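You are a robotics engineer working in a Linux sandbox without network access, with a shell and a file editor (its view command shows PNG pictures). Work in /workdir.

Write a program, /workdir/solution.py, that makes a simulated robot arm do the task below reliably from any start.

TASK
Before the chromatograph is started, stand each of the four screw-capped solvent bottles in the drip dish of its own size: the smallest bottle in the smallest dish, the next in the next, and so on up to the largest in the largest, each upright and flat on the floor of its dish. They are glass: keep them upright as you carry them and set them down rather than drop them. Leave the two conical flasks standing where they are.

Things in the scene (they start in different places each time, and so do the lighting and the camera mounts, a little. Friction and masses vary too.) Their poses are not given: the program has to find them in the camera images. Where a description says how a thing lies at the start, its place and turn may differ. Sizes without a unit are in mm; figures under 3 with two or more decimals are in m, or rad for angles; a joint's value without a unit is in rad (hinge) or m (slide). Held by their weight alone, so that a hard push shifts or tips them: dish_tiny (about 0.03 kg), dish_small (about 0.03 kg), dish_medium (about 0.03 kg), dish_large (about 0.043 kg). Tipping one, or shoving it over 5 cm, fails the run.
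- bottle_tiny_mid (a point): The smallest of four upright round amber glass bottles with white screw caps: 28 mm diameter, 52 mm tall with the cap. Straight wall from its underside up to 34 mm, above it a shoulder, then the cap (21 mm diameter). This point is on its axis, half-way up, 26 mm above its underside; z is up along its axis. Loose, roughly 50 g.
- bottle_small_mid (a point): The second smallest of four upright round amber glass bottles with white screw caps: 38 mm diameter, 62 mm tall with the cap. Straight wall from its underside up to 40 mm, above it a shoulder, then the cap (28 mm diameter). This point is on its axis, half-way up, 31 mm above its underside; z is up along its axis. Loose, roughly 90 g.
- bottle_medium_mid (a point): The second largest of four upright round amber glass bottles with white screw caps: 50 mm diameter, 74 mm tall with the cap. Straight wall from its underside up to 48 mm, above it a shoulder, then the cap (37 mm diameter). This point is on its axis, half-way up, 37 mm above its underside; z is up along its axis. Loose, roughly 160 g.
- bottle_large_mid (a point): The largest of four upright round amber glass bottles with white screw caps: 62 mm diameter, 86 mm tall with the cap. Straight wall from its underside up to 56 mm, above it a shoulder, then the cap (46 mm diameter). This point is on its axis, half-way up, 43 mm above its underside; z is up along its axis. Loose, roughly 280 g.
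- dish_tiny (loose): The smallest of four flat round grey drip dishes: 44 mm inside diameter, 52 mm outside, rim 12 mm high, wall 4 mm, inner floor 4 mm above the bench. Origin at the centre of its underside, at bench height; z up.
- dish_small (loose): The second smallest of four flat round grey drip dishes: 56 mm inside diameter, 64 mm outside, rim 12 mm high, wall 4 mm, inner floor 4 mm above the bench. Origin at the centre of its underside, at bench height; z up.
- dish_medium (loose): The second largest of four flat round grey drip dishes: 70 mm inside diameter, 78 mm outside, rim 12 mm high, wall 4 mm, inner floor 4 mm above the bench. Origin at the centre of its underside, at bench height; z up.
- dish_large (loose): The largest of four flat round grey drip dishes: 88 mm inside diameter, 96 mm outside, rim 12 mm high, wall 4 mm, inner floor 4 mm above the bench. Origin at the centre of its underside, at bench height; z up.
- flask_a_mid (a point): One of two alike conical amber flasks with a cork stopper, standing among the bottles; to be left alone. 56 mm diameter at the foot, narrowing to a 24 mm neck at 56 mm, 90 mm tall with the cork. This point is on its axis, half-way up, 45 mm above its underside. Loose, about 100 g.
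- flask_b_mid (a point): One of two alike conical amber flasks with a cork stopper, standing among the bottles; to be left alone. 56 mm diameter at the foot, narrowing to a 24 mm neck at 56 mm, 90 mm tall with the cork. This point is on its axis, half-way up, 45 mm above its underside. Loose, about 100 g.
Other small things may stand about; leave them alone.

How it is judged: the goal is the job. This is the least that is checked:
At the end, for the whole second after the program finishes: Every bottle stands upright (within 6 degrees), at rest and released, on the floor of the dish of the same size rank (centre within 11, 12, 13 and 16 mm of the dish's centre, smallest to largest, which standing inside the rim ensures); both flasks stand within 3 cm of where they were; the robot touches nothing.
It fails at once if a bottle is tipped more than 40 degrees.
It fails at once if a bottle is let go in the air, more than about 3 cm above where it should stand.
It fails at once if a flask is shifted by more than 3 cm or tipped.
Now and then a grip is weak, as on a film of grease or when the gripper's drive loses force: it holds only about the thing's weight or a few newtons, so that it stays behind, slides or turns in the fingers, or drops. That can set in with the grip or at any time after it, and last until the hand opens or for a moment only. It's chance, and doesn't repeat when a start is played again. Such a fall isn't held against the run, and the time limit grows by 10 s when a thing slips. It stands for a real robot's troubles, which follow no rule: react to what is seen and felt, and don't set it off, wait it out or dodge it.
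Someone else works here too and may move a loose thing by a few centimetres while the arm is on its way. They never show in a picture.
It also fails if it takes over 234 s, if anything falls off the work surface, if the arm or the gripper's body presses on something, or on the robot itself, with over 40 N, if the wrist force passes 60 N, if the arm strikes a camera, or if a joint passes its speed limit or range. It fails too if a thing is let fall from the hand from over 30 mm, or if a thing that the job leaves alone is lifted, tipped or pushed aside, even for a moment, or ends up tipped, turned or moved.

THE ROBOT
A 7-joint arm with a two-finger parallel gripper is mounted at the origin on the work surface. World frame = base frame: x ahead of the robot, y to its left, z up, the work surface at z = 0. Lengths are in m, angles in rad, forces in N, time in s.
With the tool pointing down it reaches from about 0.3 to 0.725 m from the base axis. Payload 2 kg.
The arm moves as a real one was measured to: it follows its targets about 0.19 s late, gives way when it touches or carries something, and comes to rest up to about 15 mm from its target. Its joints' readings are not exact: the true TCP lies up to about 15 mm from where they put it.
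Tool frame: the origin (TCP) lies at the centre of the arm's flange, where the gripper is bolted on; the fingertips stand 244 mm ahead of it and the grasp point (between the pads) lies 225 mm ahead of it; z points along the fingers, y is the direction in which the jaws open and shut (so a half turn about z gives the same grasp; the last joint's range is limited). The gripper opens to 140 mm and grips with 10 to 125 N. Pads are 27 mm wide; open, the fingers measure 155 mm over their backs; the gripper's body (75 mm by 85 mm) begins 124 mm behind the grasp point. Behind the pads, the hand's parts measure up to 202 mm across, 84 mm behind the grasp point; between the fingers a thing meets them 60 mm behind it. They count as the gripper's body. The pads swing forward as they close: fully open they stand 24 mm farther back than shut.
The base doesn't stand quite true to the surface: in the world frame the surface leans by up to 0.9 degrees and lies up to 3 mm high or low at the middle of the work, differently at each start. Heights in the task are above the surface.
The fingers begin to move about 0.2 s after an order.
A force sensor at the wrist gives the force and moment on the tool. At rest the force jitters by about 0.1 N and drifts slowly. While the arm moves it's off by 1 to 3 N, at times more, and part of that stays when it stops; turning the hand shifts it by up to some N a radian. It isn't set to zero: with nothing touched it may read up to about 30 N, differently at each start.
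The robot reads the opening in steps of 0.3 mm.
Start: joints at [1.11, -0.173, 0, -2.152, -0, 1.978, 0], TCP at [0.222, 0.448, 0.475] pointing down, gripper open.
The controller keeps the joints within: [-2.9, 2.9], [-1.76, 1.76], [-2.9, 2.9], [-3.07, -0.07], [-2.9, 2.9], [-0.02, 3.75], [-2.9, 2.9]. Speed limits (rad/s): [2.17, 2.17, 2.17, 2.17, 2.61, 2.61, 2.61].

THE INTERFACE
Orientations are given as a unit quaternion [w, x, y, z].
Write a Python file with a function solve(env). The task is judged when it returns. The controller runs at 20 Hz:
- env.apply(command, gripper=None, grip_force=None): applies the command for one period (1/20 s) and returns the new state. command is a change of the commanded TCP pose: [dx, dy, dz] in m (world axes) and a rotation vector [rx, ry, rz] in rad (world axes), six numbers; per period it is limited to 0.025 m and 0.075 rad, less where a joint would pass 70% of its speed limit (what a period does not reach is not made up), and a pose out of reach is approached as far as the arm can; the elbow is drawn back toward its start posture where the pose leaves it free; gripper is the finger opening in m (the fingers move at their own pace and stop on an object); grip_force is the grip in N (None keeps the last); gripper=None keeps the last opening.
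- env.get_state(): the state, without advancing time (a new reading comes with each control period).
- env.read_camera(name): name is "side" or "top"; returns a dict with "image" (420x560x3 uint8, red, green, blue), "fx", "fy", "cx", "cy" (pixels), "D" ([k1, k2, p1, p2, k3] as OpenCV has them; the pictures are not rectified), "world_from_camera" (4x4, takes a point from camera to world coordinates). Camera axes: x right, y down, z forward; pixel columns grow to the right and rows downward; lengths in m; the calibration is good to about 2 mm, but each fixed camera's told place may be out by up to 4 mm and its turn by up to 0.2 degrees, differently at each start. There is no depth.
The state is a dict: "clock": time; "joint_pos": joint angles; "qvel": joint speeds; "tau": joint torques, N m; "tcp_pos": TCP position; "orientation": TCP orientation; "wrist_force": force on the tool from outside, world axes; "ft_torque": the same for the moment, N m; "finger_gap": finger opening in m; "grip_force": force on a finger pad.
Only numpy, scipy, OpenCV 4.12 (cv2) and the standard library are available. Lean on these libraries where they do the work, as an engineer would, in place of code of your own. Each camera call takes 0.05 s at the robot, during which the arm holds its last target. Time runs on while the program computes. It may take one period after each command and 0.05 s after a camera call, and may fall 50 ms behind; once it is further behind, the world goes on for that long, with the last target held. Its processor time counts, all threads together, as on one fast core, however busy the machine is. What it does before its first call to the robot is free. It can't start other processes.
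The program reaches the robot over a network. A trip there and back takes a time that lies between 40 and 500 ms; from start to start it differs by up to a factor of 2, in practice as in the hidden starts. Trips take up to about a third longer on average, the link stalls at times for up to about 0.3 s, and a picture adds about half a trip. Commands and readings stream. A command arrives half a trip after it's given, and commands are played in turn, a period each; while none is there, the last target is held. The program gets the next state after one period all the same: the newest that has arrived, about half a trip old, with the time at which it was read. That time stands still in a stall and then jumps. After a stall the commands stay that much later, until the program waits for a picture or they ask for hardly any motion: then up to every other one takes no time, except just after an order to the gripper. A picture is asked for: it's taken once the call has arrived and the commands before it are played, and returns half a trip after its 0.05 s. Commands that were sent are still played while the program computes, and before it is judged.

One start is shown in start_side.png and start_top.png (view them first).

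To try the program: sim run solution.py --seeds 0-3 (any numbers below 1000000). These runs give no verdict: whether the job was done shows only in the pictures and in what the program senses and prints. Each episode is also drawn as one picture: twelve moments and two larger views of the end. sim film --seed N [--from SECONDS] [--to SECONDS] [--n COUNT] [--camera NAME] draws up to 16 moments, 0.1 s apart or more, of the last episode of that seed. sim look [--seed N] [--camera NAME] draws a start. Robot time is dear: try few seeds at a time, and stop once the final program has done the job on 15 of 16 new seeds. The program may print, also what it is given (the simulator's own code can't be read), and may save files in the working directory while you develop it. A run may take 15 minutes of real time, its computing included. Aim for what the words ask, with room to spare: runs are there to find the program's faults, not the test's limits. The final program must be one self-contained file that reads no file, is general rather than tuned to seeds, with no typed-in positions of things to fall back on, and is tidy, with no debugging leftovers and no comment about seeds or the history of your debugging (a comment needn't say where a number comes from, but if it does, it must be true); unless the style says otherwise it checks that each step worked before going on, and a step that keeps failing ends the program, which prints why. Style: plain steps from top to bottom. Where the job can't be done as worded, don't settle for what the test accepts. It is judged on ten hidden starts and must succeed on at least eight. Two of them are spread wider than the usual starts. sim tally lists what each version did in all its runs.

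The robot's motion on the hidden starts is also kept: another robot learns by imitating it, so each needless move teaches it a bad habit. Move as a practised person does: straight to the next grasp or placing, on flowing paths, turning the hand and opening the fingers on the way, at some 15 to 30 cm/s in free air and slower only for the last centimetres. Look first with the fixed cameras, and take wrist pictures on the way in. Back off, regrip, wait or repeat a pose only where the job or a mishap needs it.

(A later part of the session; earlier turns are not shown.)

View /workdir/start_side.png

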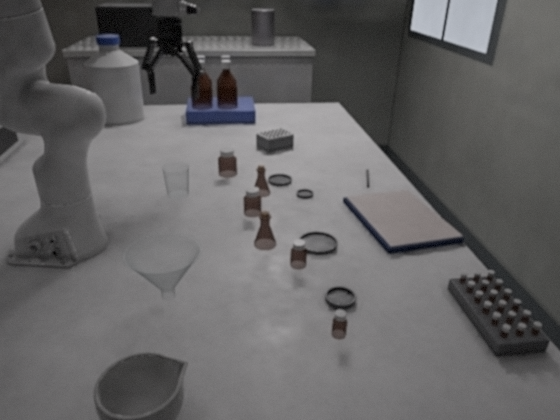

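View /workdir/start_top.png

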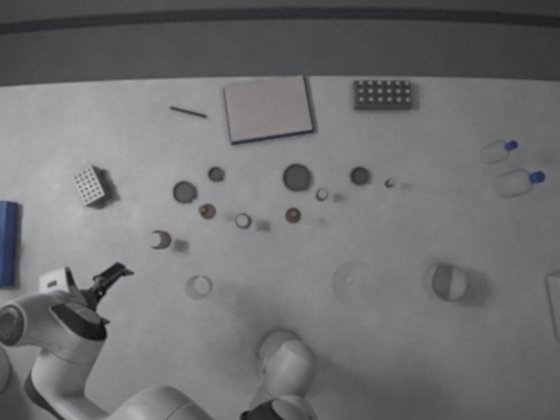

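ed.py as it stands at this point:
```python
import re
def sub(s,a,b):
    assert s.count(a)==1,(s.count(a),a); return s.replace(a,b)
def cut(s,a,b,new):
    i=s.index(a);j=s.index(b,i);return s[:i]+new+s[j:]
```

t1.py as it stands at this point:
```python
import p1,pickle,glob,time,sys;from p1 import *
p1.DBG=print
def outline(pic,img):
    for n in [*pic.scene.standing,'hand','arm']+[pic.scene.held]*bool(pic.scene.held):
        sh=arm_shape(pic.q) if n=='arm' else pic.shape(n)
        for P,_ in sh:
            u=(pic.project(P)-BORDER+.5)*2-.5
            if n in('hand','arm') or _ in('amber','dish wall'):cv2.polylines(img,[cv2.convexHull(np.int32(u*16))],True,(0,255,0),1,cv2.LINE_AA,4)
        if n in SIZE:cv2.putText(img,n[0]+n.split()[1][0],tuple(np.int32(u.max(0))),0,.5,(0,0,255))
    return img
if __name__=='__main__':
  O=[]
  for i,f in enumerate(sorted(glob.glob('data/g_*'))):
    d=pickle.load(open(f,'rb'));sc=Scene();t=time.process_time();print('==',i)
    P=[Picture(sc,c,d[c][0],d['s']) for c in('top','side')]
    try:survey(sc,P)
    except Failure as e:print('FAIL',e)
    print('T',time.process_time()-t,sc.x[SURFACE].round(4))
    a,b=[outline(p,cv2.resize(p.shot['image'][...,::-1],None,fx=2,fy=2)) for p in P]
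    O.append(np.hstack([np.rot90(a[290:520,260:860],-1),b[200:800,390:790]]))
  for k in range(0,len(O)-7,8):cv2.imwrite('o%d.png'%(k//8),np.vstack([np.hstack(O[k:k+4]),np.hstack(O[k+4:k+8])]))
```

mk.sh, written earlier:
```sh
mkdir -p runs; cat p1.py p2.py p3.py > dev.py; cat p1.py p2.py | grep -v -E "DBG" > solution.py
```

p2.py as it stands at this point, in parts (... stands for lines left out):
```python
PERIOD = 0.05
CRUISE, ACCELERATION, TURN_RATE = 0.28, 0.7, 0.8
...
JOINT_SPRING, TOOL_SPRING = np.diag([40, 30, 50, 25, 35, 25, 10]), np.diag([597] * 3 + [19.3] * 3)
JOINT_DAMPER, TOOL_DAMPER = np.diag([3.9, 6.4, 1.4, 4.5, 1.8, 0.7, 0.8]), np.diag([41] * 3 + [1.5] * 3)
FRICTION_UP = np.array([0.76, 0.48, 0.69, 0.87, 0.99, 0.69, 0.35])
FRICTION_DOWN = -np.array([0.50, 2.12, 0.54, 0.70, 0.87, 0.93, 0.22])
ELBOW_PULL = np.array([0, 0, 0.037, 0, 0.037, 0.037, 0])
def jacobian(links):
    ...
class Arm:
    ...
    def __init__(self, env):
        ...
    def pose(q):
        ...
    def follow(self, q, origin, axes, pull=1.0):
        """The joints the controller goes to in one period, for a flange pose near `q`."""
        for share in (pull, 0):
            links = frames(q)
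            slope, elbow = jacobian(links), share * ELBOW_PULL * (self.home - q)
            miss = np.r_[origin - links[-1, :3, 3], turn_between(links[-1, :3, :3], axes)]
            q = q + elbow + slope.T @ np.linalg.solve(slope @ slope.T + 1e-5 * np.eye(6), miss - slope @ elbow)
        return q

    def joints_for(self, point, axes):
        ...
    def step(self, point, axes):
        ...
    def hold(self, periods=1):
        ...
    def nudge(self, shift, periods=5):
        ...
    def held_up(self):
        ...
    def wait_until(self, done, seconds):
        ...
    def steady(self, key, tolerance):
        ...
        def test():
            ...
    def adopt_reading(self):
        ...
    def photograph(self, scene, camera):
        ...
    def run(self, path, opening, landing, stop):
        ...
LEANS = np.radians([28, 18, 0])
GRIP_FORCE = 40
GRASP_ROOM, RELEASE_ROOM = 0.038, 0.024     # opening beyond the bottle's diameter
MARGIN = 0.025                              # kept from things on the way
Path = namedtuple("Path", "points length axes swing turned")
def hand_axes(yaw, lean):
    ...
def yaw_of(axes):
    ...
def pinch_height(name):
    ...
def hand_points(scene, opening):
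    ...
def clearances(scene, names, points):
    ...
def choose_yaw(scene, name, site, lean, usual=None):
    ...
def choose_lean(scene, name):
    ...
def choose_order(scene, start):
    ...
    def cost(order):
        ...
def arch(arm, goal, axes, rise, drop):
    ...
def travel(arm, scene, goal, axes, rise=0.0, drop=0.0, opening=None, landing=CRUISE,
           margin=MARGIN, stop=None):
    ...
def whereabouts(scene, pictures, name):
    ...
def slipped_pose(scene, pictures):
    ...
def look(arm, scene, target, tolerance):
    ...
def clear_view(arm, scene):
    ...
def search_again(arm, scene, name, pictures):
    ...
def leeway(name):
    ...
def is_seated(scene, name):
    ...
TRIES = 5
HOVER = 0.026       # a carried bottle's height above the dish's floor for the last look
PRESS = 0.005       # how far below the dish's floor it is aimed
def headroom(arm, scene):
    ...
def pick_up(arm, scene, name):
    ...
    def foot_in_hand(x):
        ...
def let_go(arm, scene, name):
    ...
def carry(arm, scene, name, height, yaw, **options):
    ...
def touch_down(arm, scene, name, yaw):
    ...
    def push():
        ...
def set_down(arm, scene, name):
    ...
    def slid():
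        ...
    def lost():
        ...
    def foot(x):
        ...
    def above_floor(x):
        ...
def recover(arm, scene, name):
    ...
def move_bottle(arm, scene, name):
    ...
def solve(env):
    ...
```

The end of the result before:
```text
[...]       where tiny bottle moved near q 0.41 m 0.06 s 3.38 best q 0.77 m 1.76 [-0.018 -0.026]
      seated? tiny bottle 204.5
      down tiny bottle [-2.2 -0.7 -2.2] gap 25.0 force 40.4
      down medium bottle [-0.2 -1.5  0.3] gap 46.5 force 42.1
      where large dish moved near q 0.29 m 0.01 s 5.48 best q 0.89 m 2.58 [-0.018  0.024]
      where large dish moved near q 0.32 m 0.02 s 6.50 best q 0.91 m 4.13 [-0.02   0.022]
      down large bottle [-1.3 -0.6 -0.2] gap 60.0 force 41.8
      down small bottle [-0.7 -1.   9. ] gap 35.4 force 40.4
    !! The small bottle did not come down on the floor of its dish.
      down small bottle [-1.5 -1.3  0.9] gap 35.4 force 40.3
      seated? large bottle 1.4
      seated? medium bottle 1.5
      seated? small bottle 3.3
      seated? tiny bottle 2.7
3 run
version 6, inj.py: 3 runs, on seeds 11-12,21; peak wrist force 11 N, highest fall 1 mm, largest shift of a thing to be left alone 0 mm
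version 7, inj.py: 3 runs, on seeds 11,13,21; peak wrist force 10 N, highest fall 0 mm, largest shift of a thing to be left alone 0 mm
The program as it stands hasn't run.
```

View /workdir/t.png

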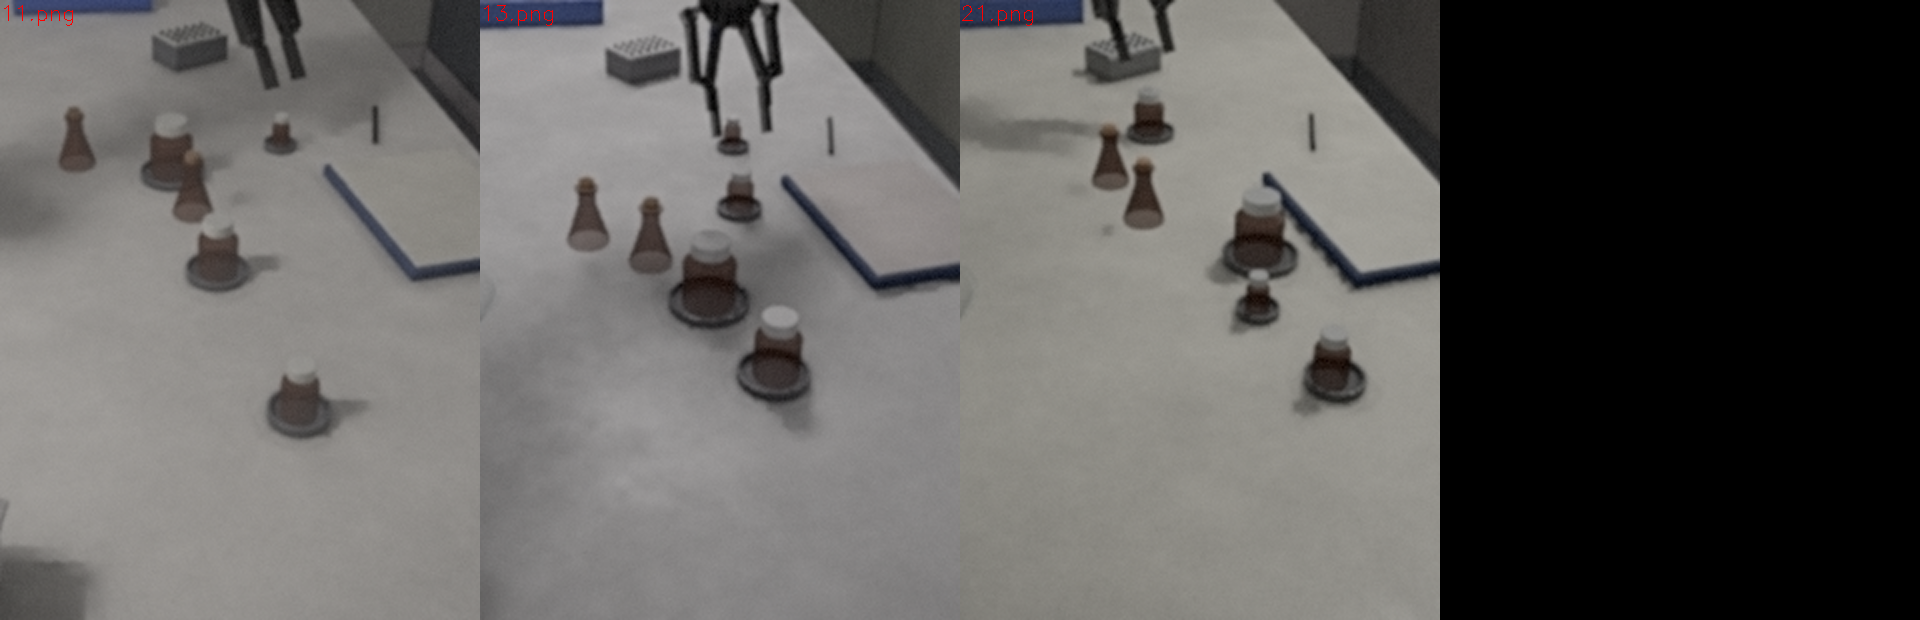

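```bash
cd /workdir; wc -l solution.py; awk 'length>110{print FILENAME": "FNR": "length}' solution.py; sed -n '1,520p' solution.py
```

```bash
cd /workdir; sed -n '/^def travel/,$p' solution.py
```

```text
1086 solution.py
solution.py: 575: 111
solution.py: 765: 113
solution.py: 790: 118
"""Stand four solvent bottles in the drip dishes of their size.

The steps are in solve(), at the end.  Things and fingers are found by matching
drawn shapes with the pictures, and one Kalman filter turns the matches into the
places of the things and the errors of the cameras, the bench and the joints.
The hand leans sideways, so that the top camera sees past the arm.
"""
import itertools
from collections import namedtuple

import cv2
import numpy as np
from scipy.interpolate import BSpline
from scipy.ndimage import uniform_filter1d
from scipy.optimize import approx_fprime, least_squares, linear_sum_assignment
from scipy.spatial.transform import Rotation

cv2.setNumThreads(1)

# ------------------------------------------------------------------ the things

Bottle = namedtuple("Bottle", "radius height wall cap weight dish")
BOTTLES = {
    "large bottle": Bottle(0.031, 0.086, 0.056, 0.0230, 2.7, "large dish"),
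    "medium bottle": Bottle(0.025, 0.074, 0.048, 0.0185, 1.6, "medium dish"),
    "small bottle": Bottle(0.019, 0.062, 0.040, 0.0140, 0.9, "small dish"),
    "tiny bottle": Bottle(0.014, 0.052, 0.034, 0.0105, 0.5, "tiny dish"),
}
DISHES = {"large dish": 0.048, "medium dish": 0.039, "small dish": 0.032, "tiny dish": 0.026}
FLASKS = ("first flask", "second flask")
RIM, FLOOR, DISH_WALL = 0.012, 0.004, 0.004
# Outer radius and height of every thing.
SIZE = {**{name: (b.radius, b.height) for name, b in BOTTLES.items()},
        **{name: (radius, RIM) for name, radius in DISHES.items()},
        **{name: (0.028, 0.090) for name in FLASKS}}
UP = np.array([0.0, 0.0, 1.0])


class Failure(Exception):
    """A step keeps failing."""


# ------------------------------------------------------------------- the robot

# Modified Denavit-Hartenberg rows: a, d, alpha in quarter turns.
LINKS = [(0, 0.333, 0), (0, 0, -1), (0, 0.316, 1), (0.0825, 0, 1),
         (-0.0825, 0.384, -1), (0, 0, 1), (0.088, 0.107, 1)]
PINCH = np.array([0.0, 0.0, 0.232])     # the tool point that is put on a bottle's axis


def frames(q):
    """The seven link frames; the last is the tool's."""
    pose, out = np.eye(4), []
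    for (a, d, sa), c, s in zip(LINKS, np.cos(q), np.sin(q)):
        ca = 1 - abs(sa)
        pose = pose @ np.array([[c, -s, 0, a], [s * ca, c * ca, -sa, -d * sa],
                                [s * sa, c * sa, ca, d * ca], [0, 0, 0, 1]])
        out.append(pose)
    return np.array(out)


def transform(pose, points):
    return points @ pose[:3, :3].T + pose[:3, 3]


def turn(rotation_vector):
    return cv2.Rodrigues(np.asarray(rotation_vector, float))[0]


def turn_between(start, end):
    return Rotation.from_matrix(end @ start.T).as_rotvec()


# ---------------------------------------------------------------------- shapes
# A shape is a list of convex parts (corner points, paint), drawn in order.
# Colours are relative to the bench: brightness, redness, yellowness.

TO_COLOUR = np.float32([[1 / 3, 1 / 3, 1 / 3], [4, -4, 0], [0, 2, -2]])
BENCH = np.float32([1, 0, 0])
PAINT = {"amber": (0.46, 0.28, 0.05), "foot": (0.61, 0.19, 0.03), "cork": (0.66, 0.36, 0.13),
         "cap": (0.90, 0.02, 0), "cap top": (1.07, 0, 0), "dish wall": (0.40, 0, 0),
         "rim": (0.58, -0.02, -0.02), "floor": (0.60, -0.03, -0.03),
         "pad": (0.30, 0, 0), "link": (0.22, 0, 0), "arm": (1, 0, 0)}
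CIRCLE = np.array([[np.cos(a), np.sin(a), 0] for a in np.arange(24) * np.pi / 12])
BALL = np.array([p / np.linalg.norm(p) for p in itertools.product((-1, 0, 1), repeat=3) if any(p)])
PALM = ((0, 0.045), (0, 0.1), 0.135, 0.06, "arm")
# Pairs of balls (link, centre, radius) whose hulls cover the arm.
ARM_HULLS = [((1, (0, 0, 0), 0.11), (2, (0.04, 0.03, 0), 0.10)),
             ((3, (-0.04, 0.03, 0), 0.12), (4, (0, 0, -0.24), 0.075)),
             ((4, (0, 0.02, -0.22), 0.06), (4, (0, 0.085, -0.04), 0.05)),
             ((4, (0, 0.075, 0), 0.062), (4, (0, 0, 0), 0.062)),
             ((5, (0, 0, 0), 0.062), (5, (0.088, 0.045, 0), 0.055)),
             ((5, (0.088, 0.045, 0), 0.055), (6, (0, 0, -0.02), 0.055)),
             ((6, (0, 0, -0.02), 0.05), (6, (0, 0, 0.045), 0.047)),
             ((6, (0, 0, -0.025), 0.03), (6, (0.045, 0.045, -0.025), 0.035))]


def paints_of(shape):
    return list(dict.fromkeys(paint for _, paint in shape))


def is_glass(shape):
    return np.isin(paints_of(shape), ("amber", "foot"))


def lathe(*rings):
    return np.vstack([CIRCLE * radius + UP * z for radius, z in rings])


def thing_shape(name, foot, tilt=np.eye(3)):
    """A thing with the centre of its underside at `foot`."""
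    radius, height = SIZE[name]
    if name in BOTTLES:
        wall, cap, neck = BOTTLES[name].wall, BOTTLES[name].cap, 0.8 * height
        parts = [(lathe((radius, 0), (radius, wall), (0.9 * cap, neck)), "amber"),
                 (lathe((0.95 * radius, 0)), "foot"),
                 (lathe((cap, neck), (cap, height)), "cap"), (lathe((cap, height)), "cap top")]
    elif name in DISHES:
        inner = radius - DISH_WALL
        parts = [(lathe((radius, 0), (radius, RIM)), "dish wall"), (lathe((radius, RIM)), "rim"),
                 (lathe((inner, RIM)), "dish wall"), (lathe((inner, FLOOR)), "floor")]
    else:
        parts = [(lathe((radius, 0), (0.012, 0.056)), "amber"), (lathe((0.027, 0)), "foot"),
                 (lathe((0.012, 0.056), (0.012, 0.078)), "amber"),
                 (lathe((0.011, 0.078), (0.012, height)), "cork")]
    return [(points @ tilt.T + foot, paint) for points, paint in parts]


def finger_bars(gap):
    """One finger as bars in the tool's y-z plane: ends, thickness, width, paint."""
    y = gap / 2
    swing = np.arcsin((y - 0.005) / 0.1)
    tip = 0.144 + 0.1 * np.cos(swing)
    elbow = (0.028 + 0.033 * np.cos(0.84 - swing), 0.062 + 0.033 * np.sin(0.84 - swing))
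    return [((y + 0.004, tip - 0.065), (y + 0.004, tip), 0.004, 0.027, "pad"),
            ((y + 0.008, tip - 0.075), (y + 0.008, tip - 0.0374), 0.006, 0.018, "link"),
            ((y + 0.005, tip - 0.070), (y + 0.0286, tip - 0.0806), 0.005, 0.027, "link"),
            ((0.012, 0.068), (y + 0.0066, tip - 0.075), 0.0067, 0.028, "link"),
            (elbow, (y + 0.0254, tip - 0.078), 0.0075, 0.025, "link")]


def hand_shape(tool, bars):
    parts = []
    for start, end, thickness, width, paint in bars:
        dy, dz = np.subtract(end, start)
        across = np.array([dz, -dy]) * thickness / 2 / np.hypot(dy, dz)
        corners = np.array([[x, *(point + shift)] for x in (-width / 2, width / 2)
                            for point in (start, end) for shift in (across, -across)])
        parts += [(transform(tool, corners * (1, side, 1)), paint) for side in (1, -1)]
    return parts


def arm_shape(q):
    links = frames(q)
    return [(np.vstack([transform(links[link], BALL * radius + centre)
                        for link, centre, radius in pair]), "arm") for pair in ARM_HULLS]


# ---------------------------------------------------------------- the estimate

# Slots of the estimate.  A camera has a shift, a turn and a zoom; the bench a height
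# and two slopes; PLAY is what the joint offsets leave unexplained in one pose of the
# arm; HELD is the carried bottle's foot in the tool frame.
CAMERA = {"top": slice(0, 7), "side": slice(7, 14)}
SURFACE, JOINTS, PLAY, HELD = slice(14, 17), slice(17, 24), slice(24, 27), slice(27, 30)
PLACE = {name: slice(30 + 2 * i, 32 + 2 * i) for i, name in enumerate(SIZE)}
SPREAD = np.r_[([0.0025] * 3 + [0.0025] * 3 + [0.002]) * 2, 0.002, 0.008, 0.008,
               [0.006] * 7, [0.0015] * 6, [0.02] * 20]


def on_bench(x, xy):
    height = x[SURFACE][0] + (xy - np.array([0.5, 0])) @ x[SURFACE][1:]
    return np.concatenate([xy, np.expand_dims(height, -1)], axis=-1)


def true_tool(x, q):
    tool = frames(q + x[JOINTS])[-1]
    tool[:3, 3] += x[PLAY]
    return tool


class Scene:
    """What is known of the bench, with its uncertainty."""

    def __init__(self):
        self.x = np.zeros(len(SPREAD))
        self.cov = np.diag(SPREAD ** 2)
        self.standing = {}          # name -> height of its underside above the bench
        self.held = None
        self.held_tilt = np.eye(3)  # the carried bottle's axes in the tool frame
        self.colours = {}           # (camera, name) -> the colours it was last seen in
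        self.overview = None        # the first picture from above
        self.backdrop = {}          # camera -> its picture without the things and the robot

    def foot(self, name, x=None):
        x = self.x if x is None else x
        return on_bench(x, x[PLACE[name]]) + UP * self.standing[name]

    def reset(self, slot, value, spread):
        self.x[slot] = value
        self.cov[slot, :] = self.cov[:, slot] = 0
        self.cov[slot, slot] = np.eye(slot.stop - slot.start) * np.square(spread)

    def put(self, name, xy, spread=0.02, level=0.0):
        self.standing[name] = level
        self.reset(PLACE[name], xy, spread)

    def allow_slide(self):
        axis = self.held_tilt[:, 2]
        self.cov[HELD, HELD] += 0.008 ** 2 * np.outer(axis, axis)

    def doubt(self, quantity):
        """The largest standard deviation of a vector that depends on the estimate."""
        slope = approx_fprime(self.x, quantity, 1e-6)
        return np.sqrt(np.linalg.eigvalsh(slope @ self.cov @ slope.T)[-1])

    def update(self, predict, measured, noise):
        """Take in a measurement, unless it is implausible."""
        slope = np.atleast_2d(approx_fprime(self.x, predict, 1e-6))
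        miss = measured - predict(self.x)
        weight = np.linalg.inv(slope @ self.cov @ slope.T + noise)
        if miss @ weight @ miss > 20:
            return False
        gain = self.cov @ slope.T @ weight
        self.x += gain @ miss
        self.cov -= gain @ slope @ self.cov
        self.cov = (self.cov + self.cov.T) / 2
        return True


# -------------------------------------------------------------------- pictures

BORDER = 60     # pictures are padded by this many pixels


def blur(image, sigma):
    return cv2.GaussianBlur(image, (0, 0), sigma)


def grow(mask, size=3):
    return cv2.dilate(mask, np.ones((size, size), np.uint8))


def energy(image):
    return np.einsum("ijk,ijk->ij", image, image)


class Picture:
    """One camera picture, in colours relative to the bare bench."""

    def __init__(self, scene, camera, shot, state):
        self.scene, self.camera, self.shot = scene, camera, shot
        self.q, self.gap = state["joint_pos"], state["finger_gap"]
        self.eye = shot["world_from_camera"][:3, 3]
        self.sketches = {}
        image = shot["image"].astype(np.float32) + 1
        small = cv2.resize(shot["image"], None, fx=0.25, fy=0.25, interpolation=cv2.INTER_AREA)
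        typical = np.percentile(small[35:90, 40:100], 70, axis=(0, 1)).astype(np.uint8)
        undarkened = np.where(small[..., 1:2] < 0.6 * typical[1], typical, small)
        light = cv2.medianBlur(undarkened, 21).astype(np.float32) + 1
        small = small.astype(np.float32) + 1
        for sigma in (4, 2.5, 2):
            bare = (np.abs(small / light - 1).max(axis=2) < 0.1).astype(np.float32)
            bare = cv2.merge([bare] * 3)
            light = (blur(bare * small, sigma) + 0.01 * light) / (blur(bare, sigma) + 0.01)
        colour = cv2.transform(image / cv2.resize(light, image.shape[1::-1]), TO_COLOUR)
        self.colour = cv2.copyMakeBorder(colour, *[BORDER] * 4, cv2.BORDER_CONSTANT)
        self.frame = np.pad(np.ones(image.shape[:2], np.float32), BORDER)

    def project(self, points, x=None):
        error = (self.scene.x if x is None else x)[CAMERA[self.camera]]
        shot, zoom = self.shot, 1 + error[6]
        pose = shot["world_from_camera"]
        local = (points - pose[:3, 3] - error[:3]) @ turn(error[3:6]) @ pose[:3, :3]
        ray = local[..., :2] / np.maximum(local[..., 2:], 0.1)
        k1, k2, p1, p2, k3 = shot["D"]
        r2 = np.minimum(np.square(ray).sum(axis=-1, keepdims=True), 2)
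        ray = ray * (1 + r2 * (k1 + r2 * (k2 + r2 * k3)) + 2 * ray @ [[p2], [p1]]) + r2 * (p2, p1)
        return ray * zoom * (shot["fx"], shot["fy"]) + (shot["cx"] + BORDER, shot["cy"] + BORDER)

    def window(self, low, high):
        """The rows and columns between two pixels, kept within the padded picture."""
        limit = np.array(self.frame.shape[::-1])
        low = np.clip(np.floor(low), 0, limit - 2).astype(int)
        high = np.clip(np.ceil(high), low + 2, limit).astype(int)
        return slice(low[1], high[1]), slice(low[0], high[0])

    def draw(self, shape, margin=3, fine=4):
        """A shape's window, the share each paint has in its pixels, and the paints' colours."""
        pixels = self.project(np.vstack([points for points, _ in shape]))
        rows, columns = window = self.window(pixels.min(0) - margin, pixels.max(0) + margin + 1)
        height, width = self.frame[window].shape
        pixels = ((pixels - (columns.start, rows.start) + 0.5) * fine - 0.5) * 16
        outlines = np.split(np.int32(pixels.round()), np.cumsum([len(p) for p, _ in shape]))
        labels = np.zeros((height * fine, width * fine), np.uint8)
        paints = paints_of(shape)
        tables = np.zeros((len(paints), 256), np.uint8)
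        for label, (outline, (_, paint)) in enumerate(zip(outlines, shape), 1):
            if paint == "floor":    # it shows only through the opening drawn before it
                drawn = cv2.fillConvexPoly(labels.copy(), cv2.convexHull(outline), label, shift=4)
                labels = np.where(labels == label - 1, drawn, labels)
            else:
                cv2.fillConvexPoly(labels, cv2.convexHull(outline), label, shift=4)
            tables[paints.index(paint), label] = 255
        layers = [cv2.resize(cv2.LUT(labels, table), (width, height), interpolation=cv2.INTER_AREA)
                  for table in tables]
        layers = np.dstack([blur(np.float32(layer) / 255, 0.9) for layer in layers])
        return window, layers, np.float32([PAINT[paint] for paint in paints])

    def anchor(self, name, x):
        """The point by which a thing, or the hand, is followed."""
        if name in self.scene.standing:
            return self.scene.foot(name, x) + UP * SIZE[name][1] / 3
        return transform(true_tool(x, self.q), x[HELD] if name in SIZE else 0.8 * PINCH)

    def shape(self, name):
        scene = self.scene
        if name in scene.standing:
            return thing_shape(name, scene.foot(name))
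        tool, bars = true_tool(scene.x, self.q), finger_bars(self.gap)
        if name == "hand":
            return hand_shape(tool, bars)
        if name == "arm":
            return arm_shape(self.q) + hand_shape(tool, [PALM])
        return thing_shape(name, transform(tool, scene.x[HELD]), tool[:3, :3] @ scene.held_tilt)

    def sketch(self, name, anchor):
        """A rough drawing, kept until the thing is found elsewhere."""
        if name not in self.sketches or np.linalg.norm(self.sketches[name][0] - anchor) > 0.003:
            window, layers, colours = self.draw(self.shape(name), fine=1 if name == "arm" else 3)
            colours = self.scene.colours.get((self.camera, name), colours)
            self.sketches[name] = anchor, (window, layers.sum(axis=2), layers @ colours)
        return self.sketches[name][1]

    def surroundings(self, name):
        """The picture as it should be without `name`, and the trust each pixel deserves."""
        scene = self.scene
        if self.camera not in scene.backdrop:
            scene.backdrop[self.camera] = self.frame[..., None] * BENCH, self.frame
        behind, trust = (image.copy() for image in scene.backdrop[self.camera])
        anchors = {other: self.anchor(other, scene.x)
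                   for other in [*scene.standing, "hand", scene.held] if other}
        depth = {other: np.linalg.norm(anchor - self.eye) + 0.05 * (other in DISHES)
                 for other, anchor in anchors.items()}
        anchors["arm"], depth["arm"] = self.eye, 0
        for other in sorted(anchors.keys() - {name}, key=depth.get, reverse=True):
            window, cover, colour = self.sketch(other, anchors[other])
            hides = depth[other] < depth.get(name, np.inf) + 0.02
            if not hides:
                behind[window] = behind[window] * (1 - cover[..., None]) + colour
            trust[window] *= 1 - (1.0 if hides else 0.7) * np.minimum(4 * cover, 1)
        return behind, trust

    def score(self, name, shape, anchor, places, behind, trust):
        """Move a shape from `anchor` to each place.  Returns, as contrast times area: what it
        explains of the picture, what there is to explain, and how much of it would show."""
        (rows, columns), layers, colours = self.draw(shape)
        colours = self.scene.colours.get((self.camera, name), colours)
        stamp, cover = layers @ (colours - BENCH), layers.sum(axis=2)
        corners = self.project(places) - self.project(anchor) + (columns.start, rows.start)
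        window = self.window(corners.min(0), corners.max(0) + cover.shape[::-1] + 1)
        trust = trust[window]
        if np.any(np.less(trust.shape, cover.shape)):
            return np.zeros((3, len(places)))
        # Where the shape covers something dark, it darkens the picture that much less.
        seen, dark = self.colour[window] - behind[window], 1 - behind[window][..., 0]
        screen = layers @ np.where(is_glass(shape), 1 - colours[:, 0], 1)

        def correlate(images, kernels):
            return cv2.matchTemplate(np.dstack(images) * trust[..., None], np.dstack(kernels), cv2.TM_CCORR)

        common = correlate([seen, seen[..., 0] * dark], [stamp, screen])
        present = correlate([energy(seen)], [grow(np.float32(cover > 0.2), 5)])
        showing = correlate([np.ones_like(dark), 2 * dark, dark ** 2],
                            [energy(stamp), stamp[..., 0] * screen, screen ** 2])
        contrast = np.clip(common / (showing + 0.01), 0.65, 1.2)
        explained = 2 * contrast * common - contrast ** 2 * showing
        where = np.float32(corners - (window[1].start, window[0].start))[None]
        pixel_cm = 100 * np.linalg.norm(anchor - self.eye) / self.shot["fx"]
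        return pixel_cm ** 2 * np.vstack([cv2.remap(table, where, None, cv2.INTER_LINEAR)
                                          for table in (explained, present, showing)])

    def measure(self, name, reach=3):
        """Fit a shape to the picture, finer than a pixel, and improve the estimate with it."""
        behind, trust = self.surroundings(name)
        shape = self.shape(name)
        window, layers, colours = self.draw(shape, margin=reach + 3, fine=6)
        seen, behind, trust = self.colour[window], behind[window], trust[window]
        cover = layers.sum(axis=2)
        if (cover * trust).sum() < min(0.2 * cover.sum(), 60):
            return False

        def shifted(image, shift):
            return cv2.warpAffine(image, np.c_[np.eye(2), shift], cover.shape[::-1])

        stamp = (layers @ (colours - BENCH))[reach:-reach, reach:-reach]
        match = (2 * cv2.matchTemplate((seen - behind) * trust[..., None], stamp, cv2.TM_CCORR)
                 - cv2.matchTemplate(trust, energy(stamp), cv2.TM_CCORR))
        start = np.array(cv2.minMaxLoc(match)[3], float) - reach
        used = (grow(shifted(cover, start), 5) > 0.1) & (trust > 0.02)
        if used.sum() < 20:
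            return False
        weight, prior = np.sqrt(trust[used])[:, None], np.eye(len(colours))
        seen, behind = seen[used], behind[used]
        lit = np.where(is_glass(shape), behind[:, :1], 1)

        def repaint(shift):
            """The colours that suit the paints best, and what they leave unexplained."""
            shares = shifted(layers, shift)[used]
            rest = weight * (seen - (1 - shares.sum(axis=1, keepdims=True)) * behind)
            shares = weight * shares * lit
            best = np.linalg.solve(shares.T @ shares + 2 * prior, shares.T @ rest + 2 * colours)
            return np.float32(best), rest - shares @ best

        def misfit(shift):
            return (repaint(shift)[1] * (1, 0.4, 0.4)).ravel()

        def slope(shift):
            return np.column_stack([2 * (misfit(shift + d) - misfit(shift - d)) for d in np.eye(2) / 4])

        fit = least_squares(misfit, start, slope, loss="soft_l1", f_scale=0.08, max_nfev=7)
        variance = 3 * np.mean(fit.fun ** 2)
        noise = 6 * variance * np.linalg.inv(fit.jac.T @ fit.jac + 1e-6 * np.eye(2)) 
        noise += (1.0 if name in FLASKS else 0.25) ** 2 * np.eye(2)
        pixel = self.project(self.anchor(name, self.scene.x)) + fit.x
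        if not self.scene.update(lambda x: self.project(self.anchor(name, x), x), pixel, noise):
            return False
        self.scene.colours[self.camera, name] = repaint(fit.x)[0]
        return True

    def would_show(self, point, q):
        """Whether this camera sees past the arm to a point."""
        pixel = tuple(self.project(point))
        return all(cv2.pointPolygonTest(cv2.convexHull(np.float32(self.project(corners))), pixel, True) < -4
                   for corners, _ in arm_shape(q))

    def keep_as_backdrop(self):
        _, trust = self.surroundings(None)
        covered = grow(np.float32(trust < 0.9), 5) > 0
        backdrop = np.where(covered[..., None], BENCH, self.colour)
        clutter = grow(np.float32(np.abs(backdrop[..., 0] - 1) > 0.2))
        self.scene.backdrop[self.camera] = backdrop, self.frame * (1 - 0.7 * clutter)


# -------------------------------------------------------------- finding things

Match = namedtuple("Match", "merit quality showing place")
REACH = (0.30, 0.78)


def grid(centre, reach, step):
    """Points in a rectangle about `centre`."""
    steps = [np.arange(-r, r + step / 2, step) for r in np.broadcast_to(reach, 2)]
    return centre + np.stack(np.meshgrid(*steps), axis=-1).reshape(-1, 2)


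def rate(views, name, shape, anchor, places):
    """How well a shape fits at each place; quality is 1 if it explains all that is seen there."""
    explained, present, showing = sum(picture.score(name, shape, anchor, places, *around)
                                      for picture, around in views)
    quality = explained / (present + 0.15)
    return Match(explained * np.clip(quality, 0, 1) ** 4, quality, showing, places)


def rate_standing(scene, views, name, centre, reach, step):
    foot = on_bench(scene.x, centre) + UP * scene.standing.get(name, 0)
    anchor = foot + UP * SIZE[name][1] / 3
    places = np.insert(grid(centre, reach, step), 2, anchor[2], axis=1)
    return rate(views, name, thing_shape(name, foot), anchor, places)


def best_of(*ratings):
    fields = [np.concatenate(field) for field in zip(*ratings)]
    return Match(*(field[np.argmax(fields[0])] for field in fields))


def find_anywhere(scene, pictures, name):
    """Search roughly all within reach, then weigh the likeliest places closely."""
    scene.standing.pop(name, None)
    views = [(picture, picture.surroundings(name)) for picture in pictures]
    rough = [view for view in views if view[0].camera == "top" or name in BOTTLES]
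    strips = [rate_standing(scene, rough, name, np.array([0.52, y]), (0.24, 0.112), 0.004)
              for y in np.linspace(-0.448, 0.448, 5)]
    merit, _, _, places = (np.concatenate(field) for field in zip(*strips))
    places = places[:, :2]
    distance = np.linalg.norm(places, axis=1)
    merit[(distance < REACH[0]) | (distance > REACH[1])] = -1
    ratings, least = [], 0.02 * merit.max()
    while len(ratings) < 6 and merit.max() >= least:
        place = places[np.argmax(merit)]
        merit[np.linalg.norm(places - place, axis=1) < 0.04] = -1
        ratings.append(rate_standing(scene, views, name, place, 0.012, 0.002))
    match = best_of(*ratings)
    if match.quality < 0.35:
        return False
    scene.put(name, match.place[:2], 0.005)
    return True


def sort_by_size(scene, pictures, names):
    """Deal the places found for four like things out to the sizes that suit them best."""
    places, quality = [scene.foot(name)[:2] for name in names], []
    for name, place in zip(names, places):
        views = [(picture, picture.surroundings(name)) for picture in pictures]
        quality.append([best_of(rate_standing(scene, views, size, place, 0.009, 0.0015)).quality
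                        for size in names])
    for place, size in zip(*linear_sum_assignment(quality, maximize=True)):
        scene.put(names[size], places[place], 0.005)


def survey(scene, pictures):
    """Find everything, the most striking things first so that they are not mistaken for others."""
    for name in ("large dish", "large bottle", "medium dish", *FLASKS, "medium bottle",
                 "small dish", "tiny dish", "small bottle", "tiny bottle"):
        if not find_anywhere(scene, pictures, name):
            raise Failure(f"the {name} is not to be seen")
        if len(scene.standing) <= 3:    # enough to bring the two cameras into rough agreement
            for picture in pictures:
                picture.measure(name)
    scene.cov, scene.colours = np.diag(SPREAD ** 2), {}
```

```text
def travel(arm, scene, goal, axes, rise=0.0, drop=0.0, opening=None, landing=CRUISE,
           margin=MARGIN, stop=None):
    """Take the pinch point to a true position, on the lowest arch that clears everything."""
    q = arm.joints_for(goal, axes)
    error = transform(true_tool(scene.x, q), PINCH) - arm.pose(q)[0]
    gap = arm.opening or arm.state["finger_gap"]
    clouds = np.float32([hand_points(scene, gap)] * 21 + [hand_points(scene, opening or gap)] * 20)
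    extra = np.zeros(2)
    while True:
        path = arch(arm, goal - error, axes, rise + extra[0], drop + extra[1])
        turns = Rotation.from_rotvec(np.outer(path.turned[::4], path.swing)).as_matrix() @ arm.axes
        room = clearances(scene, scene.standing, clouds @ turns.transpose(0, 2, 1) + (path.points[::4, None] + error))
        at_ends = room[:, [0, -1]].min(axis=1, keepdims=True)
        wanted = np.minimum(margin, at_ends - np.maximum(at_ends / 4, 0.003))
        lack = (wanted - room).max(axis=0, initial=0)
        end = int(np.argmax(lack) > 20)
        if lack.max() <= 0 or extra[end] > 0.15:
            return arm.run(path, opening, landing, stop)
        # Raise the end nearer to the obstacle, or the other one if that is far lower.
        tops = np.array([arm.point[2] + rise, goal[2] + drop]) + extra
        extra[1 - end if tops[end] > max(tops[1 - end], 0.17) and 6 < np.argmax(lack) < 34 else end] += 0.02


# --------------------------------------------------------------------- looking

def whereabouts(scene, pictures, name):
    """Whether a standing thing is "there", "hidden", "moved" or "gone", and its likeliest place."""
    views = [(picture, picture.surroundings(name)) for picture in pictures]
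    centre = scene.foot(name)[:2]
    rating = rate_standing(scene, views, name, centre, 0.07, 0.002)
    close = np.linalg.norm(rating.place[:, :2] - centre, axis=1) < 0.007
    best, near = best_of(rating), best_of([field[close] for field in rating])
    if best.quality > 0.5 and best.merit > 1.5 * near.merit + 0.05:
        verdict = "moved"
    elif near.showing < 0.4:
        verdict = "hidden"
    else:
        verdict = "there" if near.quality > 0.25 else "gone"
    return verdict, best.place[:2]


def slipped_pose(scene, pictures):
    """The carried bottle's foot and axes in the tool frame if it has slid or turned, else None."""
    name, tool = scene.held, true_tool(scene.x, pictures[0].q)
    views = [(picture, picture.surroundings(name)) for picture in pictures]
    ahead = np.cross(tool[:3, 1], UP)
    shifts = grid(np.array([0, -0.026]), (0.01, 0.032), 0.002) @ np.array([ahead, UP])
    options = []
    for angle in np.radians([0, 12, -12, 24, -24, 36, -36] if len(pictures) > 1 else [0, 24, -24]):
        roll = turn([0, angle, 0])
        foot, tilt = transform(tool, PINCH + roll @ (scene.x[HELD] - PINCH)), roll @ scene.held_tilt
        rating = rate(views, name, thing_shape(name, foot, tool[:3, :3] @ tilt), foot, foot + shifts)
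        # Sliding straight down is likeliest; anything else must fit clearly better.
        rating.merit[:] *= (1 - 12 * np.abs(shifts @ ahead)) * (0.7 if angle else 1)
        options.append((best_of(rating), tilt))
        if angle == 0:
            near = best_of([field[np.linalg.norm(shifts, axis=1) < 0.005] for field in rating])
    best, tilt = max(options, key=lambda option: option[0].merit)
    if best.quality > 0.45 and best.merit > 1.12 * near.merit + 0.08:
        return transform(np.linalg.inv(tool), best.place), tilt
    return None


def look(arm, scene, target, tolerance):
    """Check the hand against `target` from the side, and from above too if that leaves doubt.
    Returns the things that are no longer where they were, each "moved" or "gone"."""
    arm.hold(4)
    scene.reset(PLAY, 0, SPREAD[PLAY])
    pictures, measured = [], set()
    for camera in ("side", "top"):
        pictures.append(arm.photograph(scene, camera))
        hand_seen = pictures[-1].measure("hand", reach=6)
        verdicts = {}
        for name in sorted(scene.standing, key=lambda name: name != target):
            if name in DISHES and name != target:
                continue
            verdicts[name], place = whereabouts(scene, pictures, name)
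            if verdicts[name] == "moved" and camera == "top":
                scene.put(name, place, 0.005, scene.standing[name])
        changed = {name: verdict for name, verdict in verdicts.items() if verdict in ("moved", "gone")}
        slip = scene.held and slipped_pose(scene, pictures)
        if camera == "side" and (slip or changed or verdicts[target] != "there"):
            continue
        if slip:
            scene.reset(HELD, slip[0], 0.002)
            scene.held_tilt = slip[1]
            scene.allow_slide()
        if verdicts[target] == "gone":
            search_again(arm, scene, target, pictures)
            return changed
        for picture, name in itertools.product(pictures, filter(None, (target, scene.held))):
            covered = picture.camera == "top" and name in DISHES    # by the carried bottle
            if not covered and (picture, name) not in measured and picture.measure(name):
                measured.add((picture, name))
        doubt = scene.doubt(lambda x: pictures[0].anchor(scene.held or "hand", x) - scene.foot(target, x))
        sure = hand_seen and (pictures[0], target) in measured and doubt < tolerance
        if sure or not scene.overview.would_show(scene.foot(target), pictures[0].q):
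            break
    arm.adopt_reading()
    return changed


def clear_view(arm, scene):
    """Swing the arm out of the way and take both pictures."""
    aside = turn(UP * (-0.7 if arm.point[1] > 0.25 else 0.7))
    goal = np.append((aside @ arm.point)[:2], 0.3)
    travel(arm, scene, goal, aside @ arm.axes, rise=max(0.28 - arm.point[2], 0))
    arm.hold(4)
    return [arm.photograph(scene, camera) for camera in CAMERA]


def search_again(arm, scene, name, pictures):
    """Find a lost thing anywhere on the bench."""
    arm.adopt_reading()
    if not (find_anywhere(scene, pictures, name) or find_anywhere(scene, clear_view(arm, scene), name)):
        raise Failure(f"the {name} is not standing anywhere in sight")
    for picture in pictures:
        picture.measure(name)


def leeway(name):
    """How far a bottle can stand from the centre of its dish."""
    return DISHES[BOTTLES[name].dish] - DISH_WALL - BOTTLES[name].radius


def is_seated(scene, name):
    bottle = BOTTLES[name]
    offset = np.linalg.norm((scene.foot(name) - scene.foot(bottle.dish))[:2])
    return offset < leeway(name) + 0.001


# ------------------------------------------------------------------- the steps

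TRIES = 5
HOVER = 0.026       # a carried bottle's height above the dish's floor for the last look
PRESS = 0.005       # how far below the dish's floor it is aimed


def headroom(arm, scene):
    """How far the hand must rise to be free of the bottle between its fingers, if any."""
    tops = [scene.foot(name)[2] + SIZE[name][1] for name in BOTTLES.keys() & scene.standing.keys()
            if np.linalg.norm((scene.foot(name) - arm.point)[:2]) < 0.05]
    rise = max(tops, default=-1) + 0.045 - arm.point[2]
    return rise if rise > 0.025 else 0.0


def pick_up(arm, scene, name):
    """Go above the bottle, look, go down and grip it; True if the grip is sound."""
    bottle, lean = BOTTLES[name], choose_lean(scene, name)
    width = 2 * bottle.radius
    yaw, _ = choose_yaw(scene, name, name, lean)
    travel(arm, scene, scene.foot(name) + UP * (bottle.height + 0.036), hand_axes(yaw, lean),
           rise=headroom(arm, scene), opening=width + GRASP_ROOM)
    if look(arm, scene, name, tolerance=0.003):
        yaw, _ = choose_yaw(scene, name, name, lean, yaw)

    # Any sideways correction is made before the fingertips pass the cap.
    free, goal = arm.state["wrist_force"], scene.foot(name) + UP * pinch_height(name)
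    way = transform(true_tool(scene.x, arm.state["joint_pos"]), PINCH) - goal
    if not travel(arm, scene, goal, hand_axes(yaw, lean), landing=0.04, margin=0.009,
                  drop=way[2] - max(0.025 - np.linalg.norm(way[:2]), 0.003),
                  stop=lambda: np.linalg.norm(arm.state["wrist_force"] - free) > 12):
        print(f"The hand met something on its way down to the {name}.")
        return False
    arm.hold(2)
    arm.opening = 0.0
    shut = arm.steady("finger_gap", 0.0007)
    arm.wait_until(lambda: shut() and arm.state["finger_gap"] < width + GRASP_ROOM / 2, 2.5)
    if not -0.0055 < arm.state["finger_gap"] - width < 0.003 or arm.state["grip_force"] < 8:
        print(f"The fingers have no firm hold of the {name}.")
        let_go(arm, scene, name)
        return False

    # The fingers have centred the bottle; otherwise it is where it stood.
    arm.adopt_reading()
    q = arm.state["joint_pos"]

    def foot_in_hand(x):
        return transform(np.linalg.inv(true_tool(x, q)), scene.foot(name, x)) * (1, 0, 1)

    scene.reset(HELD, foot_in_hand(scene.x), 0.05)
    scene.update(lambda x: x[HELD] - foot_in_hand(x), np.zeros(3), np.eye(3) * 0.001 ** 2)
    scene.held, scene.held_tilt = name, turn([0, lean, 0]) @ np.diag([1.0, -1.0, -1.0])
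    del scene.standing[name]
    arm.load = bottle.weight
    return True


def let_go(arm, scene, name):
    """Open the fingers, meanwhile easing off any downward push."""
    arm.opening, arm.load, scene.held = 2 * BOTTLES[name].radius + RELEASE_ROOM, 0.0, None
    arm.nudge(UP * max(arm.held_up() + 0.001, 0))


def carry(arm, scene, name, height, yaw, **options):
    """Bring the carried bottle upright to `height` above the floor of its dish."""
    axes = turn(UP * (yaw + np.pi / 2)) @ scene.held_tilt.T
    foot = scene.foot(BOTTLES[name].dish) + UP * (FLOOR + height)
    return travel(arm, scene, foot + axes @ (PINCH - scene.x[HELD]), axes, **options)


def touch_down(arm, scene, name, yaw):
    """Lower the bottle into its dish until it is borne; True if it met something."""
    start, free = arm.state["tcp_pos"][2], arm.state["wrist_force"][2]

    def push():
        return arm.state["wrist_force"][2] - free

    carry(arm, scene, name, -PRESS, yaw, drop=HOVER - PRESS, landing=0.02, stop=lambda: push() > 8)
    for _ in range(4):
        still = arm.steady("tcp_pos", 0.0004)
        arm.wait_until(lambda: still() and (push() > 5 or arm.state["tcp_pos"][2] < start - 0.002), 1.2)
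        if push() > 2.5 or arm.held_up() > (0.0005 if push() > 0.6 else 0.002):
            return True
        start = arm.state["tcp_pos"][2]
        arm.nudge(-0.005 * UP)
    return False


def set_down(arm, scene, name):
    """Carry the bottle to its dish, look, lower it and let go; False if it was lost on the way."""
    bottle = BOTTLES[name]
    lean = np.arccos(-arm.axes[2, 2])
    yaw, _ = choose_yaw(scene, name, bottle.dish, lean)

    def slid():
        return arm.state["finger_gap"] < gap - 0.0035

    def lost():
        return arm.state["finger_gap"] < 1.5 * bottle.cap

    def foot(x):
        return transform(true_tool(x, arm.state["joint_pos"]), x[HELD])

    def above_floor(x):
        return foot(x)[2:] - scene.foot(bottle.dish, x)[2] - FLOOR

    for attempt in range(TRIES):
        # The lift is high enough not to drag along a bottle that stays behind.
        gap, lift = arm.state["finger_gap"], bottle.height + 0.045 - pinch_height(name)
        arrived = carry(arm, scene, name, HOVER, yaw, rise=0 if attempt else lift, stop=slid)
        if not arrived:
            arm.wait_until(arm.steady("finger_gap", 0.0007), 1.0)
        if not lost() and look(arm, scene, bottle.dish, tolerance=0 if attempt else 0.33 * leeway(name)):
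            yaw, _ = choose_yaw(scene, name, bottle.dish, lean, yaw)
        if lost():
            return False
        if not arrived:
            print(f"The {name} slid in the fingers.")
            continue
        touched = touch_down(arm, scene, name, yaw)
        if lost():
            return False
        aside = np.linalg.norm((foot(scene.x) - scene.foot(bottle.dish))[:2])
        if touched and aside < leeway(name) - 0.001 and above_floor(scene.x)[0] < 0.005:
            scene.update(above_floor, np.zeros(1), np.eye(1) * 0.001 ** 2)
            scene.put(name, foot(scene.x)[:2], 0.003, FLOOR)
            let_go(arm, scene, name)
            return True
        print(f"The {name} did not come down on the floor of its dish.")
        # It has met the rim, or hangs lower than was thought: the next look will tell.
        # If that has not helped, the touch is believed.
        scene.allow_slide()
        if touched and attempt:
            scene.update(above_floor, np.zeros(1), np.eye(1) * 0.001 ** 2)
    raise Failure(f"the {name} does not go into its dish")


def recover(arm, scene, name):
    """Find a bottle that has slipped out of the fingers."""
    print(f"The {name} slipped out of the fingers.")
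    scene.held, arm.load = None, 0.0
    arm.hold(4)
    search_again(arm, scene, name, [arm.photograph(scene, camera) for camera in CAMERA])


def move_bottle(arm, scene, name):
    for _ in range(TRIES):
        if not pick_up(arm, scene, name):
            continue
        if set_down(arm, scene, name):
            return
        recover(arm, scene, name)
        if is_seated(scene, name):
            return
    raise Failure(f"the {name} cannot be held")


def solve(env):
    arm, scene = Arm(env), Scene()
    try:
        # 1. Find the bottles, the dishes and the flasks.
        survey(scene, [arm.photograph(scene, camera) for camera in CAMERA])
        waiting = choose_order(scene, arm.point)
        for _ in range(TRIES):
            # 2. Stand each bottle in its dish.
            for name in waiting:
                move_bottle(arm, scene, name)
            # 3. Lift the hand clear and check the result.
            travel(arm, scene, scene.foot(name) + UP * (SIZE[name][1] + 0.06), arm.axes)
            changed = look(arm, scene, name, tolerance=0.005)
            waiting = [name for name in BOTTLES if changed.get(name) == "gone" or not is_seated(scene, name)]
            if not waiting:
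                print("All four bottles stand in their dishes.")
                return
        raise Failure(f"the {waiting[0]} does not stay in its dish")
    except Failure as failure:
        print(f"Stopped: {failure}.")
```

```bash
cd /workdir; cp log log0; cat > e.py <<'E'
from ed import *
s=open('p1.py').read()
s=cut(s,'        ray = local[..., :2]','    def window','''        rays = np.clip(local / np.maximum(local[..., 2:], 0.1), -1.2, 1.2).reshape(-1, 3)
        matrix = np.array([[shot["fx"] * zoom, 0, shot["cx"] + BORDER],
                           [0, shot["fy"] * zoom, shot["cy"] + BORDER], [0, 0, 1]])
        pixels, _ = cv2.projectPoints(rays, np.zeros(3), np.zeros(3), matrix, shot["D"])
        return pixels.reshape(*local.shape[:-1], 2)

''')
s=sub(s,'np.eye(2)) \n','np.eye(2))\n')
s=sub(s,'0.135, 0.06, "arm")','0.135, 0.06, "arm")      # a bar like those of finger_bars()')
s=sub(s,'''        image = shot["image"].astype''','''        # The light on the bench is a smooth average over the pixels that show it bare.
        image = shot["image"].astype''')
s=sub(s,'''    def allow_slide(self):
''','''    def allow_slide(self):
        """Admit that the carried bottle may have slid along its axis."""
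''')
s=sub(s,'''    def keep_as_backdrop(self):
''','''    def keep_as_backdrop(self):
        """Remember the fixed clutter, so that it does not disturb later matches."""
''')
s=sub(s,'REACH = (0.30, 0.78)','NEAREST, FARTHEST, WIDEST = 0.30, 0.78, np.radians(64)      # the sector that is searched')
s=sub(s,'np.array([0.52, y]), (0.24, 0.112), 0.004)','np.array([0.48, y]), (0.3, 0.125), 0.005)')
s=sub(s,'np.linspace(-0.448, 0.448, 5)','np.linspace(-0.5, 0.5, 5)')
s=sub(s,'''    distance = np.linalg.norm(places, axis=1)
    merit[(distance < REACH[0]) | (distance > REACH[1])] = -1''','''    distance, bearing = np.linalg.norm(places, axis=1), np.arctan2(places[:, 1], places[:, 0])
    merit[(distance < NEAREST) | (distance > FARTHEST) | (np.abs(bearing) > WIDEST)] = -1''')
open('p1.py','w').write(s)
s=open('p2.py').read()
s=sub(s,'''            q = q + elbow + slope.T @ np.linalg.solve(slope @ slope.T + 1e-5 * np.eye(6), miss - slope @ elbow)''','''            damped = slope @ slope.T + 1e-5 * np.eye(6)
            q = q + elbow + slope.T @ np.linalg.solve(damped, miss - slope @ elbow)''')
s=sub(s,'''        room = clearances(scene, scene.standing, clouds @ turns.transpose(0, 2, 1) + (path.points[::4, None] + error))
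''','''        swept = clouds @ turns.transpose(0, 2, 1) + (path.points[::4, None] + error)
        room = clearances(scene, scene.standing, swept)
''')
s=sub(s,'''    clouds = np.float32''','''    # The hand at 41 stations along the path; its opening changes half-way.
    clouds = np.float32''')
s=sub(s,'''    aside = turn(UP * (-0.7 if arm.point[1] > 0.25 else 0.7))''','''    bearing = np.arctan2(arm.point[1], arm.point[0])
    aside = turn(UP * (-0.7 if 0.45 < bearing < 1.0 else 0.7))''')
s=sub(s,'''        survey(scene, [arm.photograph(scene, camera) for camera in CAMERA])
''','''        try:
            survey(scene, [arm.photograph(scene, camera) for camera in CAMERA])
        except Failure:     # the arm may be hiding something
            scene = Scene()
            survey(scene, clear_view(arm, scene))
''')
s=sub(s,'else 0.7))','else min(0.7, 1.5 - bearing)))')
open('p2.py','w').write(s)
E
python3 e.py; sh mk.sh; export OMP_NUM_THREADS=1;  python3 t1.py > log; grep -E "^T" log | head -3; grep FAIL log;grep find log | sed 's/.*find \(.*\) q \(.*\)/\2 \1/' | sort -n | head -3; python3 - <<'E'
import re,numpy as np
f=lambda n:np.array([[float(v) for v in m.split()] for m in re.findall(r'find \w+ (?:dish|bottle) \[(.*?)\]',open(n).read())])
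print(np.abs(f('log')-f('log0')).max())
E
cat dev.py - > inj.py <<'E'
_f=find_anywhere;N=[]
def find_anywhere(*a):
    N.append(1);return len(N)!=1 and _f(*a)
E
sim run inj.py --seeds 14 | head -5
```

```text
T 2.31202376 [ 0.0003 -0.0028  0.0054]
T 2.167973066 [-0.0003 -0.0055  0.0104]
T 2.32929587 [-0.0006 -0.016   0.0022]
0.73 merit 0.23 second 0.36 tiny bottle [0.407 0.33 ]
0.73 merit 4.88 second 0.53 large dish [0.655 0.299]
0.74 merit 3.80 second 0.08 second flask [0.413 0.075]
0.0040000000000000036
seed 14: ran (47.92 s, 2.52 s of it while the program computed)
  peaks (forces smoothed over 0.04 s; joint_speed as a share of its limit): {'wrist_N': 7.52, 'joint_speed': 0.48}
  printed:
    All four bottles stand in their dishes.
    runs/9222390895 14 pictures
```

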